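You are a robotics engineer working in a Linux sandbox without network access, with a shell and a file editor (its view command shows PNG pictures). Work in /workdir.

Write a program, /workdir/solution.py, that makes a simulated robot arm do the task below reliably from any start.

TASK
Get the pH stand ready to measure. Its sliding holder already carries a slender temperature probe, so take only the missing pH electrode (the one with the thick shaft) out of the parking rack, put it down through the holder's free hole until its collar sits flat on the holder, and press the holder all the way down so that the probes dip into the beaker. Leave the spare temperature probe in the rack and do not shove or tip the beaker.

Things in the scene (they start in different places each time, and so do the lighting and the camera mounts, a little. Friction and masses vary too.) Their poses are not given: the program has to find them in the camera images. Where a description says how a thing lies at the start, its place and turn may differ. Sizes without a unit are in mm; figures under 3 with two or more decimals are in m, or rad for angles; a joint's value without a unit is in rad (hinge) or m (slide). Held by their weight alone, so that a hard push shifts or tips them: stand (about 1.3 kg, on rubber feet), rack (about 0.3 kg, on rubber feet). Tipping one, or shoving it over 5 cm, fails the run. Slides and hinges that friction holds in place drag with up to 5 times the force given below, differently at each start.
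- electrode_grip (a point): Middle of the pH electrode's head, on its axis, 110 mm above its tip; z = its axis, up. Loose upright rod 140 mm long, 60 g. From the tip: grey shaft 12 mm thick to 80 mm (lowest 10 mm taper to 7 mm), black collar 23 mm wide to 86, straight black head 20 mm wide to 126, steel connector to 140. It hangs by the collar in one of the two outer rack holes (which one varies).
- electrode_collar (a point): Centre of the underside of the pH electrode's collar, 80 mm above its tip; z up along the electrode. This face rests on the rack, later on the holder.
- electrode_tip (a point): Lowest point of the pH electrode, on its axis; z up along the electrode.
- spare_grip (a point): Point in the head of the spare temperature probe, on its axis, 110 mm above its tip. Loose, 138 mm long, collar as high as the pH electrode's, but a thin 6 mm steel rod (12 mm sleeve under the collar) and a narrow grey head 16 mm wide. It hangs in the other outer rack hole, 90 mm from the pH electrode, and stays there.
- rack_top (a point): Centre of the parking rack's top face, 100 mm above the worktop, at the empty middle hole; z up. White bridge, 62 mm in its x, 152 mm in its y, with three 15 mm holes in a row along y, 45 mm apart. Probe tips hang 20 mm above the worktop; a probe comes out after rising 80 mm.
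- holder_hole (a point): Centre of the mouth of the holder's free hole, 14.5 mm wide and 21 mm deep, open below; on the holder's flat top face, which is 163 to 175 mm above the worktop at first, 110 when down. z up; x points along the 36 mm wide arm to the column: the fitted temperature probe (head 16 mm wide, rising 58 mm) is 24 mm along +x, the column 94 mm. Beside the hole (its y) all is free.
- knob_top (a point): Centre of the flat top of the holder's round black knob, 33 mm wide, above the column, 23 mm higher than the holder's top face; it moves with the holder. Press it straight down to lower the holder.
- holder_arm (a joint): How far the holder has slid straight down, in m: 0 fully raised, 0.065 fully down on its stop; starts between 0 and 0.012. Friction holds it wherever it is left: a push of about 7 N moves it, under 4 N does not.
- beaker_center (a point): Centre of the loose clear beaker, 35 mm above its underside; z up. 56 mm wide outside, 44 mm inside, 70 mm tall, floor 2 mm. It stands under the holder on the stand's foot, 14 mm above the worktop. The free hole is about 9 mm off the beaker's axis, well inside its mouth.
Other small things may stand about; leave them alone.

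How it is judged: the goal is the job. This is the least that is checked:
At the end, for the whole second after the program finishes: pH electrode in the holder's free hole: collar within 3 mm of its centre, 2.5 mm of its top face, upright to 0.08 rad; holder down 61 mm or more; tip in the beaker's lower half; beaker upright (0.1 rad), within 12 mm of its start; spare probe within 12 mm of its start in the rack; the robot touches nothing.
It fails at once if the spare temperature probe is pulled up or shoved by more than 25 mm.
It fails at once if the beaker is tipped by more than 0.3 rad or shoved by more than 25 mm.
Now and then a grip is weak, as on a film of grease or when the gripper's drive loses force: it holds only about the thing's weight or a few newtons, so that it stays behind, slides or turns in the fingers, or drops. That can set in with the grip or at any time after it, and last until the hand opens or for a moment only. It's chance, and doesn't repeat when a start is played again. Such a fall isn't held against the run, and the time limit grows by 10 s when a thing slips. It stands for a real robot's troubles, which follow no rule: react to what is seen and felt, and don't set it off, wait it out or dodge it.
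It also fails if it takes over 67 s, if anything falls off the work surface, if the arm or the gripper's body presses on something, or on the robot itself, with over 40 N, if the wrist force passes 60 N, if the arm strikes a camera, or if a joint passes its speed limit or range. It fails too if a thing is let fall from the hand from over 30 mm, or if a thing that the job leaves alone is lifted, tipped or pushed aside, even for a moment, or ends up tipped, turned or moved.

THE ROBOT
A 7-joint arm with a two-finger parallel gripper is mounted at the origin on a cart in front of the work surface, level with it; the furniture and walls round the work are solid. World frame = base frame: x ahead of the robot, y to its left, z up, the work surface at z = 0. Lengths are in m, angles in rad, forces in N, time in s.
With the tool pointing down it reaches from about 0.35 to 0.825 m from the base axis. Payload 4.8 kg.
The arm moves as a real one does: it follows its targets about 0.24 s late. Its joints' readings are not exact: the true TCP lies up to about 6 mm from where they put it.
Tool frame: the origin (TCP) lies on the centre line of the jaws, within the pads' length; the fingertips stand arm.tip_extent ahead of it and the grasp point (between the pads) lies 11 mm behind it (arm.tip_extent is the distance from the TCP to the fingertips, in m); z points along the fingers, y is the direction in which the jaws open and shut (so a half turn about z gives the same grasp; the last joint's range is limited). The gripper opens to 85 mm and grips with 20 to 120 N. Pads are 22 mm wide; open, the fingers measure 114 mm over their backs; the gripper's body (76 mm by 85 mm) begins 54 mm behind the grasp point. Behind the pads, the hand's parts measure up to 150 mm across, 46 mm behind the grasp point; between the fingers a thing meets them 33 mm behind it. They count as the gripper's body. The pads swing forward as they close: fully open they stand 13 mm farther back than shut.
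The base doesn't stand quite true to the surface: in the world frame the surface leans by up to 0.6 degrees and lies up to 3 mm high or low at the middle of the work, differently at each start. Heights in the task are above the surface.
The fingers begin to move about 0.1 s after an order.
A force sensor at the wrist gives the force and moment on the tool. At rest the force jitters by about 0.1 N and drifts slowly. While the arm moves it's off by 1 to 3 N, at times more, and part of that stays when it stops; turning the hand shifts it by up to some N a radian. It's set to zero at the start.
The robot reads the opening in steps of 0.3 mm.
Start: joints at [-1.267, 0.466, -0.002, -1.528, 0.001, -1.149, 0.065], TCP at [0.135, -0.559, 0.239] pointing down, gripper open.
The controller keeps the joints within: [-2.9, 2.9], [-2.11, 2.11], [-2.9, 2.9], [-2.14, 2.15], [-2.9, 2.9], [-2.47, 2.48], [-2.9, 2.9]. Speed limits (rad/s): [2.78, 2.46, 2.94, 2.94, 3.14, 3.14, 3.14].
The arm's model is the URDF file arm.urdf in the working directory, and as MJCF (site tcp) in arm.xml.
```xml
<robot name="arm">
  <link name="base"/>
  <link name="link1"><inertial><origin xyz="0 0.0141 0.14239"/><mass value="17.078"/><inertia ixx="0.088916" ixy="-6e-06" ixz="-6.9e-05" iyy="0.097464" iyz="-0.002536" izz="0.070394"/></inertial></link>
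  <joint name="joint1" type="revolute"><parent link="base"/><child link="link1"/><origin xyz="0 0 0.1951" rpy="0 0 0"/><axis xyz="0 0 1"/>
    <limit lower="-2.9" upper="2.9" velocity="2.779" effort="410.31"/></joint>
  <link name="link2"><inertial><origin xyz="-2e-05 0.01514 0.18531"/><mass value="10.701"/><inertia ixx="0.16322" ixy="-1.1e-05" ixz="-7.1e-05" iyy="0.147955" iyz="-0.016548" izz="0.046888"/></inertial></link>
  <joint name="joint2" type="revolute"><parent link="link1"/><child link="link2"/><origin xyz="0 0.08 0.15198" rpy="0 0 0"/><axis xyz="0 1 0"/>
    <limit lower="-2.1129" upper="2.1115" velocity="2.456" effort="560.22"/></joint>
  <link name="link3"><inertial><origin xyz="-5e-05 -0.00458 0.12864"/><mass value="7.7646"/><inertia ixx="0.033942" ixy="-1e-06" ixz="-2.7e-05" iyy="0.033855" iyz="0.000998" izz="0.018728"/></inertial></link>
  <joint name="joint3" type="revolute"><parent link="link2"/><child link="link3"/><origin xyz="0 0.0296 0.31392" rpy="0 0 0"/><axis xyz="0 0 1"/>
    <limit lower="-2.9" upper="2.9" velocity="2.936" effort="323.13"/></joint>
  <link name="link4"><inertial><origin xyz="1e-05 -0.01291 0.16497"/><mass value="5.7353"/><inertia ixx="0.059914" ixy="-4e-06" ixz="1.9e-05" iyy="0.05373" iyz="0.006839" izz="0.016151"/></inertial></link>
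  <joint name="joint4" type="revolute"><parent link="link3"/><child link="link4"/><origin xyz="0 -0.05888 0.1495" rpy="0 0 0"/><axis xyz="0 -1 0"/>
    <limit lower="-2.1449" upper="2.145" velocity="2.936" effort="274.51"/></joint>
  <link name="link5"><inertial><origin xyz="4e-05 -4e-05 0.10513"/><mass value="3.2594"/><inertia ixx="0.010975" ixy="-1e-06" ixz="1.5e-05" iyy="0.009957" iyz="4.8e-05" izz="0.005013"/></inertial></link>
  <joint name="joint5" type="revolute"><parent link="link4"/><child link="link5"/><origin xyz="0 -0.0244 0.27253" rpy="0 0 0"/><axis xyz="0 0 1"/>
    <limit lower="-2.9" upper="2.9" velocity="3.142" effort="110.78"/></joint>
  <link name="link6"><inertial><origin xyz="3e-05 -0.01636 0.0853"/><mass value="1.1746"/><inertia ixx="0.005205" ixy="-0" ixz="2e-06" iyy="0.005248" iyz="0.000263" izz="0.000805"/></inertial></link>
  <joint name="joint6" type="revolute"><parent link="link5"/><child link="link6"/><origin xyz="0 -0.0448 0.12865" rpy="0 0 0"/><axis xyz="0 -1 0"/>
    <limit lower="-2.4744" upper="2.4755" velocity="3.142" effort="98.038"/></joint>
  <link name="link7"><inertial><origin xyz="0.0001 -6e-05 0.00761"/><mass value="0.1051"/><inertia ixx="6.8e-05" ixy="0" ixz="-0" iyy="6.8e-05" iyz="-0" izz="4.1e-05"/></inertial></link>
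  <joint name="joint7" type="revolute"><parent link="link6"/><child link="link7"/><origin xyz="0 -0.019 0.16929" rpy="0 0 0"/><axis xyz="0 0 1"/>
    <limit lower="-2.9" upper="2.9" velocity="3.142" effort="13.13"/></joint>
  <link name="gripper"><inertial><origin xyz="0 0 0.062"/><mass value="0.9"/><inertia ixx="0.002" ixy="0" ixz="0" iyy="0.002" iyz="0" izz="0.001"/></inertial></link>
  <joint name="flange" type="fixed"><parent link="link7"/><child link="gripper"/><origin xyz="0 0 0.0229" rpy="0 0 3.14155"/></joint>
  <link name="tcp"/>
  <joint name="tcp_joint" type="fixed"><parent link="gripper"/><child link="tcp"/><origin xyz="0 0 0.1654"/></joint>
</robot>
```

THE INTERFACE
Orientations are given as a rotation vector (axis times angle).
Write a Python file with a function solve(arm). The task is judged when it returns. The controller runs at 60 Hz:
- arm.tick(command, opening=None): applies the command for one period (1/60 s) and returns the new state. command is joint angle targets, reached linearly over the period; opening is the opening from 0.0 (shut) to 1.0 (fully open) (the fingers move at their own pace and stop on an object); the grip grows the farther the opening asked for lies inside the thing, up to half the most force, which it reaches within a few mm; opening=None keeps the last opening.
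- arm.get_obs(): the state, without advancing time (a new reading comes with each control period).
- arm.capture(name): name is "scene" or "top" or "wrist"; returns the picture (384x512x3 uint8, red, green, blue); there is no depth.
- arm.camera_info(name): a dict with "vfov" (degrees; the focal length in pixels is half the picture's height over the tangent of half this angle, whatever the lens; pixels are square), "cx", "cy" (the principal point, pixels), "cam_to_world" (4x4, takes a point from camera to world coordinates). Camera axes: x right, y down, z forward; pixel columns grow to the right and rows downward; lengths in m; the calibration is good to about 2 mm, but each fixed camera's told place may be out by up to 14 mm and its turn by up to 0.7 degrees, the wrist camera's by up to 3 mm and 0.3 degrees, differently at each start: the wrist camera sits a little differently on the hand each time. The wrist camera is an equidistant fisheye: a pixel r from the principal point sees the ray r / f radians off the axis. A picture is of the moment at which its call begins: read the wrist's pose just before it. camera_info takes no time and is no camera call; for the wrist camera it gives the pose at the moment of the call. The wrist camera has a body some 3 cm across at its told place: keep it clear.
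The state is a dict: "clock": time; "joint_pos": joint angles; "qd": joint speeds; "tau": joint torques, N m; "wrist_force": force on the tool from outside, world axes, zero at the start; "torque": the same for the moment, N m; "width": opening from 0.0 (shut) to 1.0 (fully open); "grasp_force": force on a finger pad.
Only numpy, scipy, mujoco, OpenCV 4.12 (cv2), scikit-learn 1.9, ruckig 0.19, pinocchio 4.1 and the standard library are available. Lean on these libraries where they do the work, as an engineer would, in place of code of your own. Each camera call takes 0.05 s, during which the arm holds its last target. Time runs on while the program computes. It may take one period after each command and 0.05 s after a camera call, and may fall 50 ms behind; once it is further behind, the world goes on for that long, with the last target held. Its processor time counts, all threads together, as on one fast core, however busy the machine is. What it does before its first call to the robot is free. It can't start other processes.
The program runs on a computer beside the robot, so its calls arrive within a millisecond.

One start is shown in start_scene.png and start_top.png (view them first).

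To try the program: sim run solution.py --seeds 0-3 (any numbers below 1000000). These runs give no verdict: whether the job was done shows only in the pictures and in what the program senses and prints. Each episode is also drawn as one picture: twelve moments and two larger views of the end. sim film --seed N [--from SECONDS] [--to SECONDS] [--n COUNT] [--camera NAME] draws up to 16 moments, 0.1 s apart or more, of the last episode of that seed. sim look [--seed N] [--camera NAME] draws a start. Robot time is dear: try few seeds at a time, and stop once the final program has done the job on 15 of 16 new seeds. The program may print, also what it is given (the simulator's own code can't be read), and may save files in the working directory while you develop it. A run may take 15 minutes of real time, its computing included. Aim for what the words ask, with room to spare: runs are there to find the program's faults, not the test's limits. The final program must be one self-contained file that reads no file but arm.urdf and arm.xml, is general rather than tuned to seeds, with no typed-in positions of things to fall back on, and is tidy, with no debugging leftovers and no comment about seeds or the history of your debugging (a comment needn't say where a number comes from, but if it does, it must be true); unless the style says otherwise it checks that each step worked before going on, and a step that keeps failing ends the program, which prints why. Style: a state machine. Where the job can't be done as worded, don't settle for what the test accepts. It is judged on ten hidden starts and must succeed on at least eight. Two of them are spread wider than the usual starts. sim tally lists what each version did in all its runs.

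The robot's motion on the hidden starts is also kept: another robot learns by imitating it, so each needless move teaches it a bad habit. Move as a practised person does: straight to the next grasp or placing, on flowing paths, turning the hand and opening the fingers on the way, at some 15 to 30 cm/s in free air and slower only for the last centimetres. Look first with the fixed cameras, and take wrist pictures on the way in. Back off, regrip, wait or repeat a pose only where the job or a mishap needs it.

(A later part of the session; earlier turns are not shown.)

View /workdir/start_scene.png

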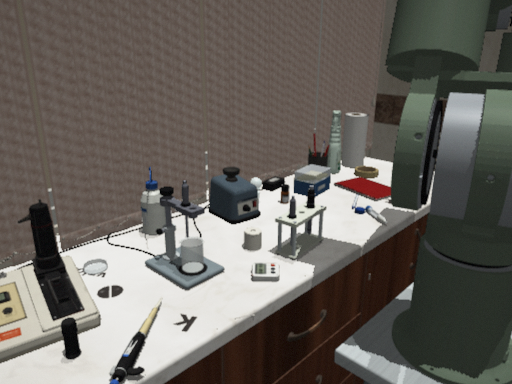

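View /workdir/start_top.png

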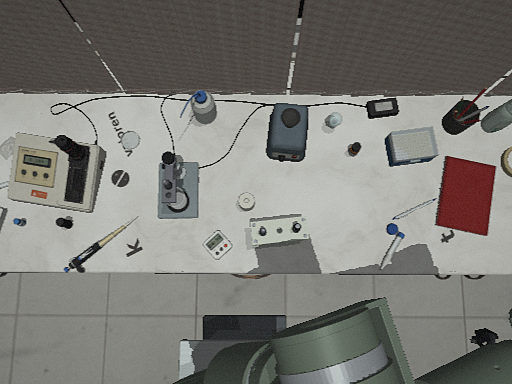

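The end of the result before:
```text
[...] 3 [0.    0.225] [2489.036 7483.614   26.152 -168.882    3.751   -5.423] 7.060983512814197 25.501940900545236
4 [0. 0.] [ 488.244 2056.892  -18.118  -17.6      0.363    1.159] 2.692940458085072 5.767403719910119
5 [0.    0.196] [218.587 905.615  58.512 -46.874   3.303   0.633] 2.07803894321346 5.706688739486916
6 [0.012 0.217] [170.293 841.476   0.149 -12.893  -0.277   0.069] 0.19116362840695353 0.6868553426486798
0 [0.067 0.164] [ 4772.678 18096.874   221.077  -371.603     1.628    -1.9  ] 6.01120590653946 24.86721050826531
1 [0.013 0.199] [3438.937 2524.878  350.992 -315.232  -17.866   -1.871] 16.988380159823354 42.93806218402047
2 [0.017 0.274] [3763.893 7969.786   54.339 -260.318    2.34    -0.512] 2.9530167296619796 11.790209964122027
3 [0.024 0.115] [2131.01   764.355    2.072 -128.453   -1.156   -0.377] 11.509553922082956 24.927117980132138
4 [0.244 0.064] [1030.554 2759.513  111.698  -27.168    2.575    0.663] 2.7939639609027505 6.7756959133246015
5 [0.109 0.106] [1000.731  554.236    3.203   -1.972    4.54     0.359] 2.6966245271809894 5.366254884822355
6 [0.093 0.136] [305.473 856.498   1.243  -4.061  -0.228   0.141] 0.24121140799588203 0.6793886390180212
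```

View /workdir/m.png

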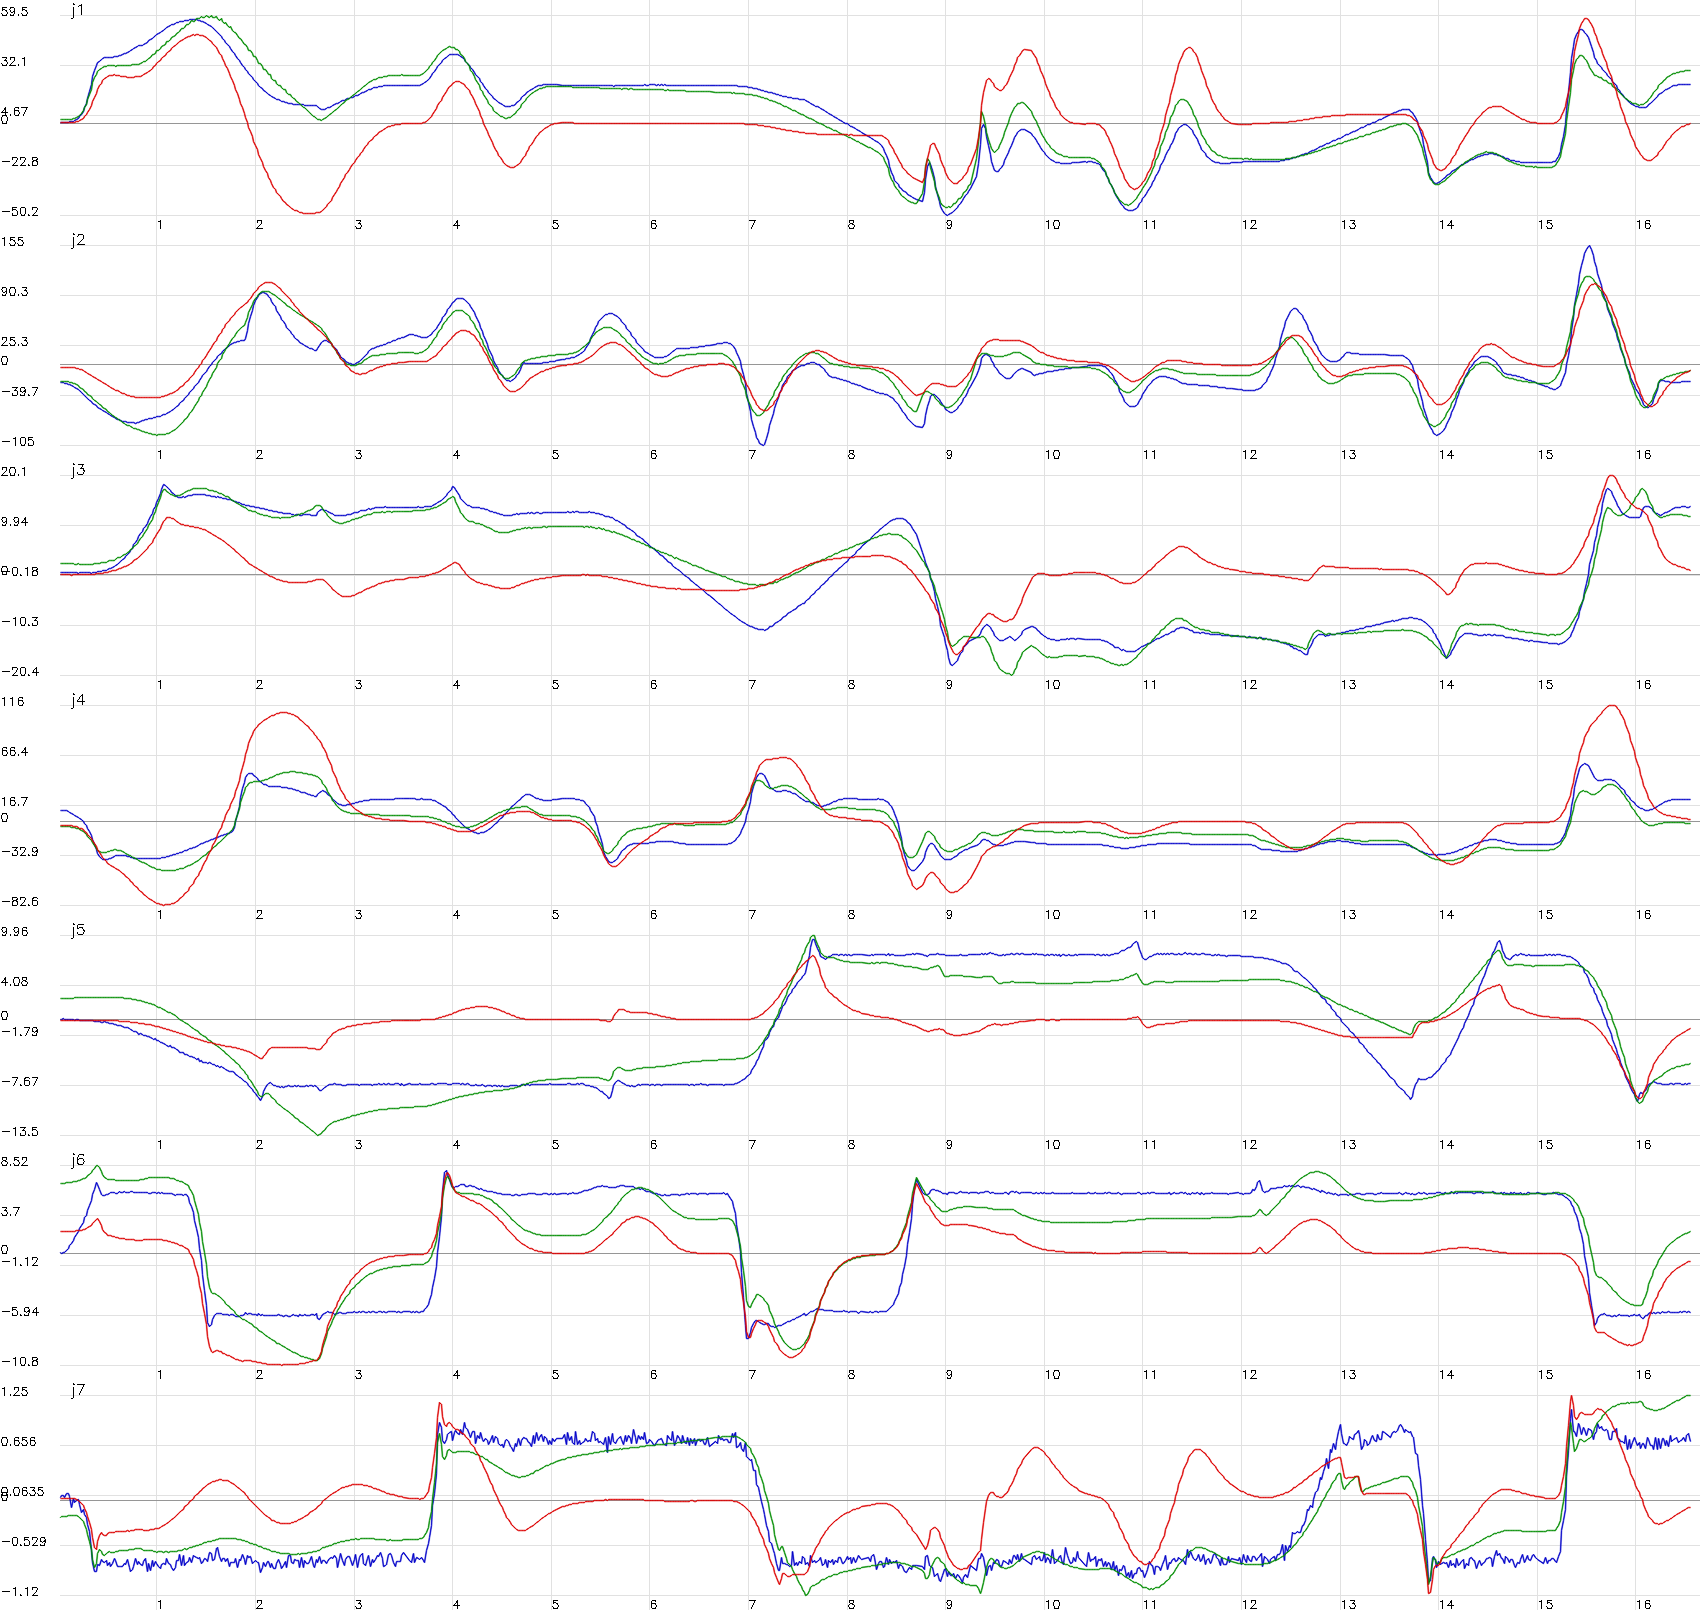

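```bash
cd /workdir; cat > dev/vision.py <<'E'
from collections import deque, namedtuple

import cv2
import mujoco
import numpy as np
import ruckig
from scipy.spatial.transform import Rotation

cv2.setNumThreads(1)

MM = 1e-3
UP = np.array([0.0, 0.0, 1.0])


def pose(position=(0, 0, 0), rotvec=(0, 0, 0)):
    T = np.eye(4)
    T[:3, :3] = cv2.Rodrigues(np.array(rotvec, float))[0]
    T[:3, 3] = position
    return T


def apply(T, points):
    return np.asarray(points) @ T[:3, :3].T + T[:3, 3]


def heading(T):
    return np.arctan2(T[1, 0], T[0, 0])


def unit(v):
    return v / (np.linalg.norm(v, axis=-1, keepdims=True) + 1e-12)


# ---------------------------------------------------------------------------------------------
# Shapes. Sizes are given in mm. An edge sample is a row: point (3), tangent (3), outward
# direction (3), shade (+1 darker inside, -1 brighter inside, 0 either).
# ---------------------------------------------------------------------------------------------

def samples(points, tangent, outward, shade):
    rows = np.empty((len(points), 10))
    rows[:, :3], rows[:, 3:6], rows[:, 6:9], rows[:, 9] = points, tangent, outward, shade
    return rows


def line(a, b, outward, shade, step):
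    count = max(1, round(np.linalg.norm(b - a) / step))
    along = (np.arange(count)[:, None] + 0.5) / count
    return samples(a + along * (b - a), unit(b - a), outward, shade)


def circle(centre, radius, shade, step):
    angle = np.linspace(0, 2 * np.pi, max(8, round(9 * radius / step)), endpoint=False)
    radial = np.column_stack([np.cos(angle), np.sin(angle), 0 * angle])
    return samples(centre + radius * radial, radial[:, [1, 0, 2]] * [-1, 1, 0], radial, shade)


def slab(start, ray, low, high):
    """Where rays enter and leave the space between two parallel planes."""
    ray = np.where(np.abs(ray) < 1e-9, 1e-9, ray)
    a, b = (low - start) / ray, (high - start) / ray
    return np.minimum(a, b), np.maximum(a, b)


class Mark:
    """A circle on a level face: a hole's mouth, a screw head or a printed ring."""

    def __init__(self, x, y, z, width, shade=0):
        self.centre, self.radius, self.shade = np.array([x, y, z]) * MM, width * MM / 2, shade

    def edges(self, eye, step):
        return circle(self.centre, self.radius, self.shade, step)

    def hides(self, points, rays, margin):
        return np.zeros(len(points), bool)


class Rod:
    """An upright cylinder, seen by its outline."""

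    def __init__(self, x, y, z0, z1, width, shade=0):
        self.foot, self.top = np.array([x, y, z0]) * MM, np.array([x, y, z1]) * MM
        self.radius, self.shade = width * MM / 2, shade

    def edges(self, eye, step):
        parts = []
        for centre, facing in ((self.foot, eye[2] < self.foot[2]), (self.top, eye[2] > self.top[2])):
            rim = circle(centre, self.radius, self.shade, step)
            near = np.sum((eye - rim[:, :3]) * rim[:, 6:9], axis=1) > 0
            parts.append(rim[near != facing])
        dx, dy = (eye - self.foot)[:2]
        if np.hypot(dx, dy) > self.radius:
            shortening = np.hypot(dx, dy) / np.linalg.norm(eye - self.foot)
            for side in (-1, 1):
                angle = np.arctan2(dy, dx) + side * np.arccos(self.radius / np.hypot(dx, dy))
                out = np.array([np.cos(angle), np.sin(angle), 0])
                parts.append(line(self.foot + self.radius * out, self.top + self.radius * out,
                                  out, self.shade, 0.7 * step / shortening))
        return np.vstack(parts)

    def hides(self, points, rays, margin):
        enter, leave = slab(points[:, 2], rays[:, 2], self.foot[2] - margin, self.top[2] + margin)
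        enter = np.maximum(enter, 0)
        offset, flat = (points - self.foot)[:, :2], rays[:, :2]
        nearest = -np.sum(offset * flat, axis=1) / (np.sum(flat * flat, axis=1) + 1e-12)
        miss = offset + np.clip(nearest, enter, leave)[:, None] * flat
        return (leave > enter) & (np.hypot(*miss.T) < self.radius + margin)


class Block:
    """A box, seen by the edges of its top and bottom faces, and its upright ones if asked."""

    def __init__(self, xs, ys, zs, shade=0, uprights=False):
        self.low, self.high = np.sort([xs, ys, zs]).T * MM
        self.shade, self.uprights = shade, uprights

    def edges(self, eye, step):
        (x0, y0, z0), (x1, y1, z1) = self.low, self.high
        corners = np.array([[x0, y0, 0], [x1, y0, 0], [x1, y1, 0], [x0, y1, 0], [x0, y0, 0]])
        parts = []
        for a, b, out in zip(corners, corners[1:], ([0, -1, 0], [1, 0, 0], [0, 1, 0], [-1, 0, 0])):
            near = (eye - a) @ out > 0
            parts.append(line(a + z1 * UP, b + z1 * UP, out, 0 if near else self.shade, step))
            if near:
                parts.append(line(a + z0 * UP, b + z0 * UP, out, self.shade, step))
            if self.uprights:
                parts.append(line(a + z0 * UP, a + z1 * UP, out, 0, step))
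        return np.vstack(parts)

    def hides(self, points, rays, margin):
        enter, leave = slab(points, rays, self.low - margin, self.high + margin)
        return leave.min(axis=1) > np.maximum(enter.max(axis=1), 0)


def temperature_probe(x, y):
    return [Rod(x, y, 0, 6, 21, 1), Rod(x, y, 6, 44, 16), Rod(x, y, 50, 58, 7)]


def electrode_head(y=0):
    return [Rod(0, y, 0, 6, 23, 1), Rod(0, y, 6, 46, 20, 1), Rod(0, y, 46, 60, 12)]


def rack_model(side):
    """The rack in the rack_top frame, with the electrode on the given side (sign of y)."""
    screws = [Mark(x, y, 1, 8) for x in (-21, 21) for y in (-66, 66)]
    return [Block((-31, 31), (-76, 76), (-6, 0)), Mark(0, 0, 0, 15), *screws,
            *electrode_head(45 * side), *temperature_probe(0, -45 * side)]


HOLDER = [Block((-19, 43), (-18, 18), (-21, 0)), Block((43, 78), (-11, 11), (-21, 0)),
          Mark(0, 0, 0, 16), Rod(94, 0, 12, 23, 33, 1), *temperature_probe(24, 0)]
FOOT = [Block((-35, 120), (-55, 55), (-165, -155), 1), Mark(9, 0, -155, 70, 1), Mark(9, 0, -155, 54, -1)]


# ---------------------------------------------------------------------------------------------
# Vision
# ---------------------------------------------------------------------------------------------

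class View:
    """One picture, with the camera's model and pose."""

    def __init__(self, image, info, cam_pose, fisheye):
        self.grey = cv2.cvtColor(image, cv2.COLOR_RGB2GRAY).astype(np.float32)
        self.focal = image.shape[0] / 2 / np.tan(np.radians(info["vfov"]) / 2)
        self.centre = np.array([info["cx"], info["cy"]])
        self.pose, self.fisheye = cam_pose, fisheye
        self.screens = []  # (model, pose) of things that stand in front of all else

    def project(self, points):
        p = (points - self.pose[:3, 3]) @ self.pose[:3, :3]
        off_axis = np.hypot(p[..., :1], p[..., 1:2]) + 1e-12
        scale = np.arctan2(off_axis, p[..., 2:]) / off_axis if self.fisheye else 1 / p[..., 2:]
        return self.centre + self.focal * scale * p[..., :2]

    def on_level(self, pixels, z):
        """The points at height z that a pinhole camera sees at these pixels."""
        rays = np.column_stack([(pixels - self.centre) / self.focal, np.ones(len(pixels))])
        rays = rays @ self.pose[:3, :3].T
        return self.pose[:3, 3] + rays * (z - self.pose[2, 3]) / rays[:, 2:]

    def read(self, pixels, image=None):
        return cv2.remap(self.grey if image is None else image, pixels.astype(np.float32), None,
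                         cv2.INTER_LINEAR, borderMode=cv2.BORDER_REPLICATE)

    def visible_edges(self, model, T, step):
        eye = apply(np.linalg.inv(T), self.pose[:3, 3])
        rows = np.vstack([shape.edges(eye, step) for shape in model])
        world = apply(T, rows[:, :3])
        pixels = self.project(world)
        seen = np.all((pixels > 4) & (pixels < np.array(self.grey.shape[::-1]) - 5), axis=1)
        for shapes, frame, margin in [(model, T, -0.1 * MM)] + [(*s, MM) for s in self.screens]:
            local = np.linalg.inv(frame)
            points = apply(local, world)
            rays = apply(local, self.pose[:3, 3]) - points
            for shape in shapes:
                seen &= ~shape.hides(points, rays, margin)
        return rows[seen]

    def outline(self, rows, T):
        """Pixels and outward normals of edge samples."""
        pixels = self.project(apply(T, rows[:, :3]))
        along = self.project(apply(T, rows[:, :3] + 0.1 * MM * rows[:, 3:6])) - pixels
        out = self.project(apply(T, rows[:, :3] + 0.1 * MM * rows[:, 6:9])) - pixels
        normals = unit(along[:, ::-1] * [1, -1])
        return pixels, normals * np.where(np.sum(normals * out, axis=1) < 0, -1, 1)[:, None]

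    def slopes(self, blur):
        """Direction of the brightness slope at each pixel, fading out where it is weak."""
        light = cv2.GaussianBlur(np.log(self.grey + 15), (0, 0), blur)
        gx, gy = (cv2.Sobel(light, -1, *d, scale=1 / 8) for d in ((1, 0), (0, 1)))
        size = cv2.magnitude(gx, gy) + 0.04
        return cv2.merge([gx / size, gy / size])

    def search(self, slopes, model, T, reach, stride, turns, step=6 * MM):
        """Best match of the model's edges among level shifts and turns of T: (score, pose)."""
        rows = self.visible_edges(model, T, step)
        best = (0.0, T)
        if len(rows) < 20:
            return best
        span = np.arange(-round(reach / stride), round(reach / stride) + 1) * stride
        shifts = np.stack(np.meshgrid(span, span), axis=-1).reshape(-1, 2).astype(np.float32)
        for turn in turns:
            turned = T @ pose(rotvec=turn * UP)
            pixels, normals = self.outline(rows, turned)
            world = apply(turned, rows[:, :3])
            flow = np.float32([(self.project(world + MM * axis) - pixels).ravel() / MM
                               for axis in np.eye(3)[:2]])
            found = self.read((shifts @ flow).reshape(len(shifts), -1, 2) + np.float32(pixels), slopes)
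            nx, ny = np.float32(normals.T)
            across = found[..., 0] * nx + found[..., 1] * ny
            along = found[..., 0] * ny - found[..., 1] * nx
            shade = np.float32(rows[:, 9])
            scores = np.mean(np.where(shade == 0, np.abs(across), 2 * shade * across) - np.abs(along), axis=1)
            k = np.argmax(scores)
            if scores[k] > best[0]:
                best = (float(scores[k]), pose([*shifts[k], 0]) @ turned)
        return best

    def nearest_edges(self, pixels, normals, shade, reach):
        """How far along each normal the picture has an edge (pixels), and how clear it is (0..1)."""
        offsets = np.arange(-reach - 1, reach + 1.25, 0.5)
        spots = pixels[:, None] + offsets[:, None] * normals[:, None]
        aside = 0.7 * normals[:, None, ::-1] * [1, -1]
        profile = (self.read(spots + aside) + self.read(spots - aside)) / 2
        slope = (profile[:, 2:] - profile[:, :-2]) / (profile.mean(axis=1, keepdims=True) + 20)
        slope = np.where(shade[:, None] == 0, np.abs(slope), shade[:, None] * slope)
        before, here, after, offsets = slope[:, :-2], slope[:, 1:-1], slope[:, 2:], offsets[2:-2]
        clear = np.clip((here - 0.025) / 0.08, 0, 1) * ((here >= before) & (here > after))
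        merit = clear * np.abs(here) ** 0.3 * np.exp(-(offsets / reach) ** 2)
        pick = np.arange(len(pixels)), np.argmax(merit, axis=1)
        a, b, c = before[pick], here[pick], after[pick]
        return offsets[pick[1]] + np.clip(0.25 * (c - a) / (2 * b - a - c + 1e-9), -0.5, 0.5), clear[pick]

    def fit(self, model, T, spread, reaches=(4, 3, 2, 1.5), step=2.5 * MM):
        """Pull the model onto the picture's edges. spread is how well T is known, along and
        about its own axes. Returns the pose and the share of the model's edges that were found."""
        rows = self.visible_edges(model, T, step)
        if len(rows) < 12:
            return T, 0.0
        basis = np.diag(spread)[np.flatnonzero(spread)]
        x = np.zeros(len(basis))

        def moved(x):
            return T @ pose(*np.split(x @ basis, 2))

        for reach in reaches:
            pixels, normals = self.outline(rows, moved(x))
            gap, clear = self.nearest_edges(pixels, normals, rows[:, 9], reach)
            J = np.column_stack([
                np.sum((self.project(apply(moved(x + dx), rows[:, :3])) - pixels) * normals, axis=1)
                for dx in 0.01 * np.eye(len(x))]) / 0.01
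            dx = np.zeros(len(x))
            for tolerance in (reach, reach / 2, reach / 3):
                weight = clear / (1 + ((gap - J @ dx) / tolerance) ** 2) ** 2
                dx = np.linalg.solve(J.T * weight @ J + np.eye(len(x)), J.T @ (weight * gap) - x)
            x += dx
        return moved(x), float(np.mean((clear > 0.1) & (np.abs(gap - J @ dx) < 0.8)))

    def dark_spots(self, width, z, count):
        """The strongest dark blobs of about this width within reach, as points at height z."""
        size = width * self.focal / (self.pose[2, 3] - z)
        light = np.log(self.grey + 15)
        depth = cv2.GaussianBlur(light, (0, 0), 0.6 * size) - cv2.GaussianBlur(light, (0, 0), 0.3 * size)
        v, u = np.nonzero((depth == cv2.dilate(depth, np.ones((5, 5)))) & (depth > 0.03))
        order = np.argsort(-depth[v, u])
        points = self.on_level(np.column_stack([u, v])[order], z)
        ahead = (points[:, 0] > 0.28) & (np.abs(points[:, 1]) < 0.5)
        return points[ahead & (np.hypot(*points.T[:2]) < 0.86)][:count]


def find_stand(view):
    slopes = view.slopes(0.8)
    best = (0, None)
    for knob in view.dark_spots(33*MM, .192, 20):
        for yaw in np.radians(np.arange(-90, 91, 6)):
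            T = pose(knob, yaw * UP) @ pose([-.094, 0, -.023])
            best = max(best, view.search(slopes, HOLDER + FOOT, T, 9 * MM, 3 * MM, [0], 9*MM), key=lambda m: m[0])
    return best


def find_rack(view):
    slopes = view.slopes(0.7)
    spots = view.dark_spots(22 * MM, .115, 60)
    out=[]
    for i, a in enumerate(spots):
        for b in spots[:i]:
            if abs(np.linalg.norm(a - b) - .09) < .012:
                d=(a-b)*np.sign(a[1]-b[1])
                T = pose([*(a + b)[:2] / 2, .1], np.arctan2(-d[0], d[1]) * UP)
                for side in (-1, 1):
                    out.append((*view.search(slopes, rack_model(side), T, 6 * MM, 1.5 * MM, [-.05, 0, .05]), side))
    return max(out,key=lambda m:m[0])
E
cat > dev/util.py <<'E'
import cv2,numpy as np
np.set_printoptions(precision=2,suppress=True,linewidth=170)
def overlay(V,view,items,size=600,half=None,step=.0025,c=None):
    O=[]
    for model,T in items:
        rows=view.visible_edges(model,T,step)
        if len(rows)==0: continue
        px,n=view.outline(rows,T);g,cl=view.nearest_edges(px,n,rows[:,9],2);O.append((px,g,cl))
    if not O: return np.zeros((size,size,3),np.uint8)
    allp=np.vstack([o[0] for o in O])
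    if c is None:c=(allp.max(0)+allp.min(0))/2
    h=half or np.ptp(allp,axis=0).max()/2+8;s=size/2/h
    M=np.array([[s,0,size/2-s*c[0]],[0,s,size/2-s*c[1]]])
    im=cv2.warpAffine((255*(view.grey/255)**.6).astype(np.uint8),M,(size,size),flags=cv2.INTER_CUBIC);im=cv2.cvtColor(im,cv2.COLOR_GRAY2BGR)
    for px,g,cl in O:
        for p,gg,cc in zip(px,g,cl):
            cv2.circle(im,tuple(np.round((p*s+M[:,2])*4).astype(int)),6 if size>350 else 3,(0,255,0) if cc>.1 and abs(gg)<.8 else (0,0,255),-1,cv2.LINE_AA,2)
    return im
def sheet(I,n,f='m.png'):
    I=list(I)
    while len(I)%n:I.append(I[0]*0)
    cv2.imwrite(f,np.vstack([np.hstack(I[i:i+n]) for i in range(0,len(I),n)]))
E
cat > dev/f.py <<'E'
import pickle,glob,sys,time
import vision as V
from vision import *
from util import *
I=[];I2=[]
for f in sorted(glob.glob('data/sv_*')):
    (knob,hole,el,sp),log,pics=pickle.load(open(f,'rb'))
    T0=pose(hole,np.arctan2(*(knob-hole)[1::-1])*UP)
    d=el-sp;R0=pose([*(el+sp)[:2]/2,.1],np.arctan2(-d[0],d[1])*UP)
    for i,(o,c,im) in enumerate(pics):
        v=View(im,c,c['cam_to_world'],True)
        if i in(5,6,7,8,9,10):
            t=time.time();s,T=v.search(v.slopes(1.2),HOLDER,T0,.03,.002,[-.06,0,.06]);t1=time.time()
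            T,sh=v.fit(HOLDER,T,[.01,.01,.01,0,0,.1]);print('stand',i,round(s,2),round(sh,2),T[:3,3]*1e3,np.degrees(heading(T)).round(2),round(t1-t,3),round(time.time()-t1,3))
            if i!=7:I.append(overlay(V,v,[(HOLDER+FOOT,T)]))
        if i<6:
            s,T=v.search(v.slopes(1.2),rack_model(1),R0,.03,.002,[-.06,0,.06])
            T,sh=v.fit(rack_model(1),T,[.01,.01,.01,0,0,.1]);print('rack',i,round(s,2),round(sh,2),T[:3,3]*1e3,np.degrees(heading(T)).round(2))
            if i in(0,2,5):I2.append(overlay(V,v,[(rack_model(1),T)]))
sheet(I[:5]+I[6:],3);sheet(I2,3,'m2.png')
E
python dev/f.py
```

View /workdir/m.png

View /workdir/m2.png

```text
rack 0 0.51 0.57 [ 411.09 -225.49   99.16] -13.78
rack 1 0.49 0.59 [ 412.36 -227.34  100.07] -13.58
rack 2 0.48 0.65 [ 412.71 -227.49  100.28] -13.71
rack 3 0.52 0.65 [ 412.05 -227.22   99.85] -13.93
rack 4 0.51 0.63 [ 412.36 -227.46  100.56] -13.94
stand 5 0.7 0.67 [525.9   86.53 163.59] -21.98 0.012 0.005
rack 5 0.55 0.72 [ 412.28 -229.36   97.69] -13.91
stand 6 0.7 0.67 [526.53  85.25 163.4 ] -21.92 0.01 0.005
stand 7 0.7 0.65 [526.58  85.11 163.27] -21.85 0.01 0.005
stand 8 0.6 0.76 [527.41  83.8  163.19] -21.9 0.011 0.005
stand 9 0.58 0.66 [527.41  83.7  163.54] -21.7 0.01 0.005
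stand 10 0.56 0.64 [528.08  84.16 165.4 ] -21.82 0.01 0.005
rack 0 0.51 0.72 [552.73 139.91 101.43] -178.92
rack 1 0.54 0.66 [553.12 140.94  97.56] -179.34
rack 2 0.52 0.57 [553.61 141.29  96.42] -179.07
rack 3 0.55 0.62 [553.8  140.78  98.77] -179.03
rack 4 0.56 0.62 [553.82 140.76  98.77] -179.25
stand 5 0.64 0.61 [ 403.91 -209.28  172.48] 21.4 0.009 0.005
rack 5 0.64 0.74 [551.48 141.62  97.42] -179.34
stand 6 0.65 0.61 [ 402.78 -207.38  172.12] 21.39 0.009 0.005
stand 7 0.67 0.61 [ 402.7  -207.35  171.95] 21.32 0.009 0.005
stand 8 0.59 0.66 [ 401.4  -205.2   170.87] 20.96 0.01 0.005
stand 9 0.58 0.62 [ 401.53 -205.16  171.79] 21.0 0.01 0.004
stand 10 0.4 0.6 [ 402.38 -204.51  173.87] 21.45 0.008 0.004
```

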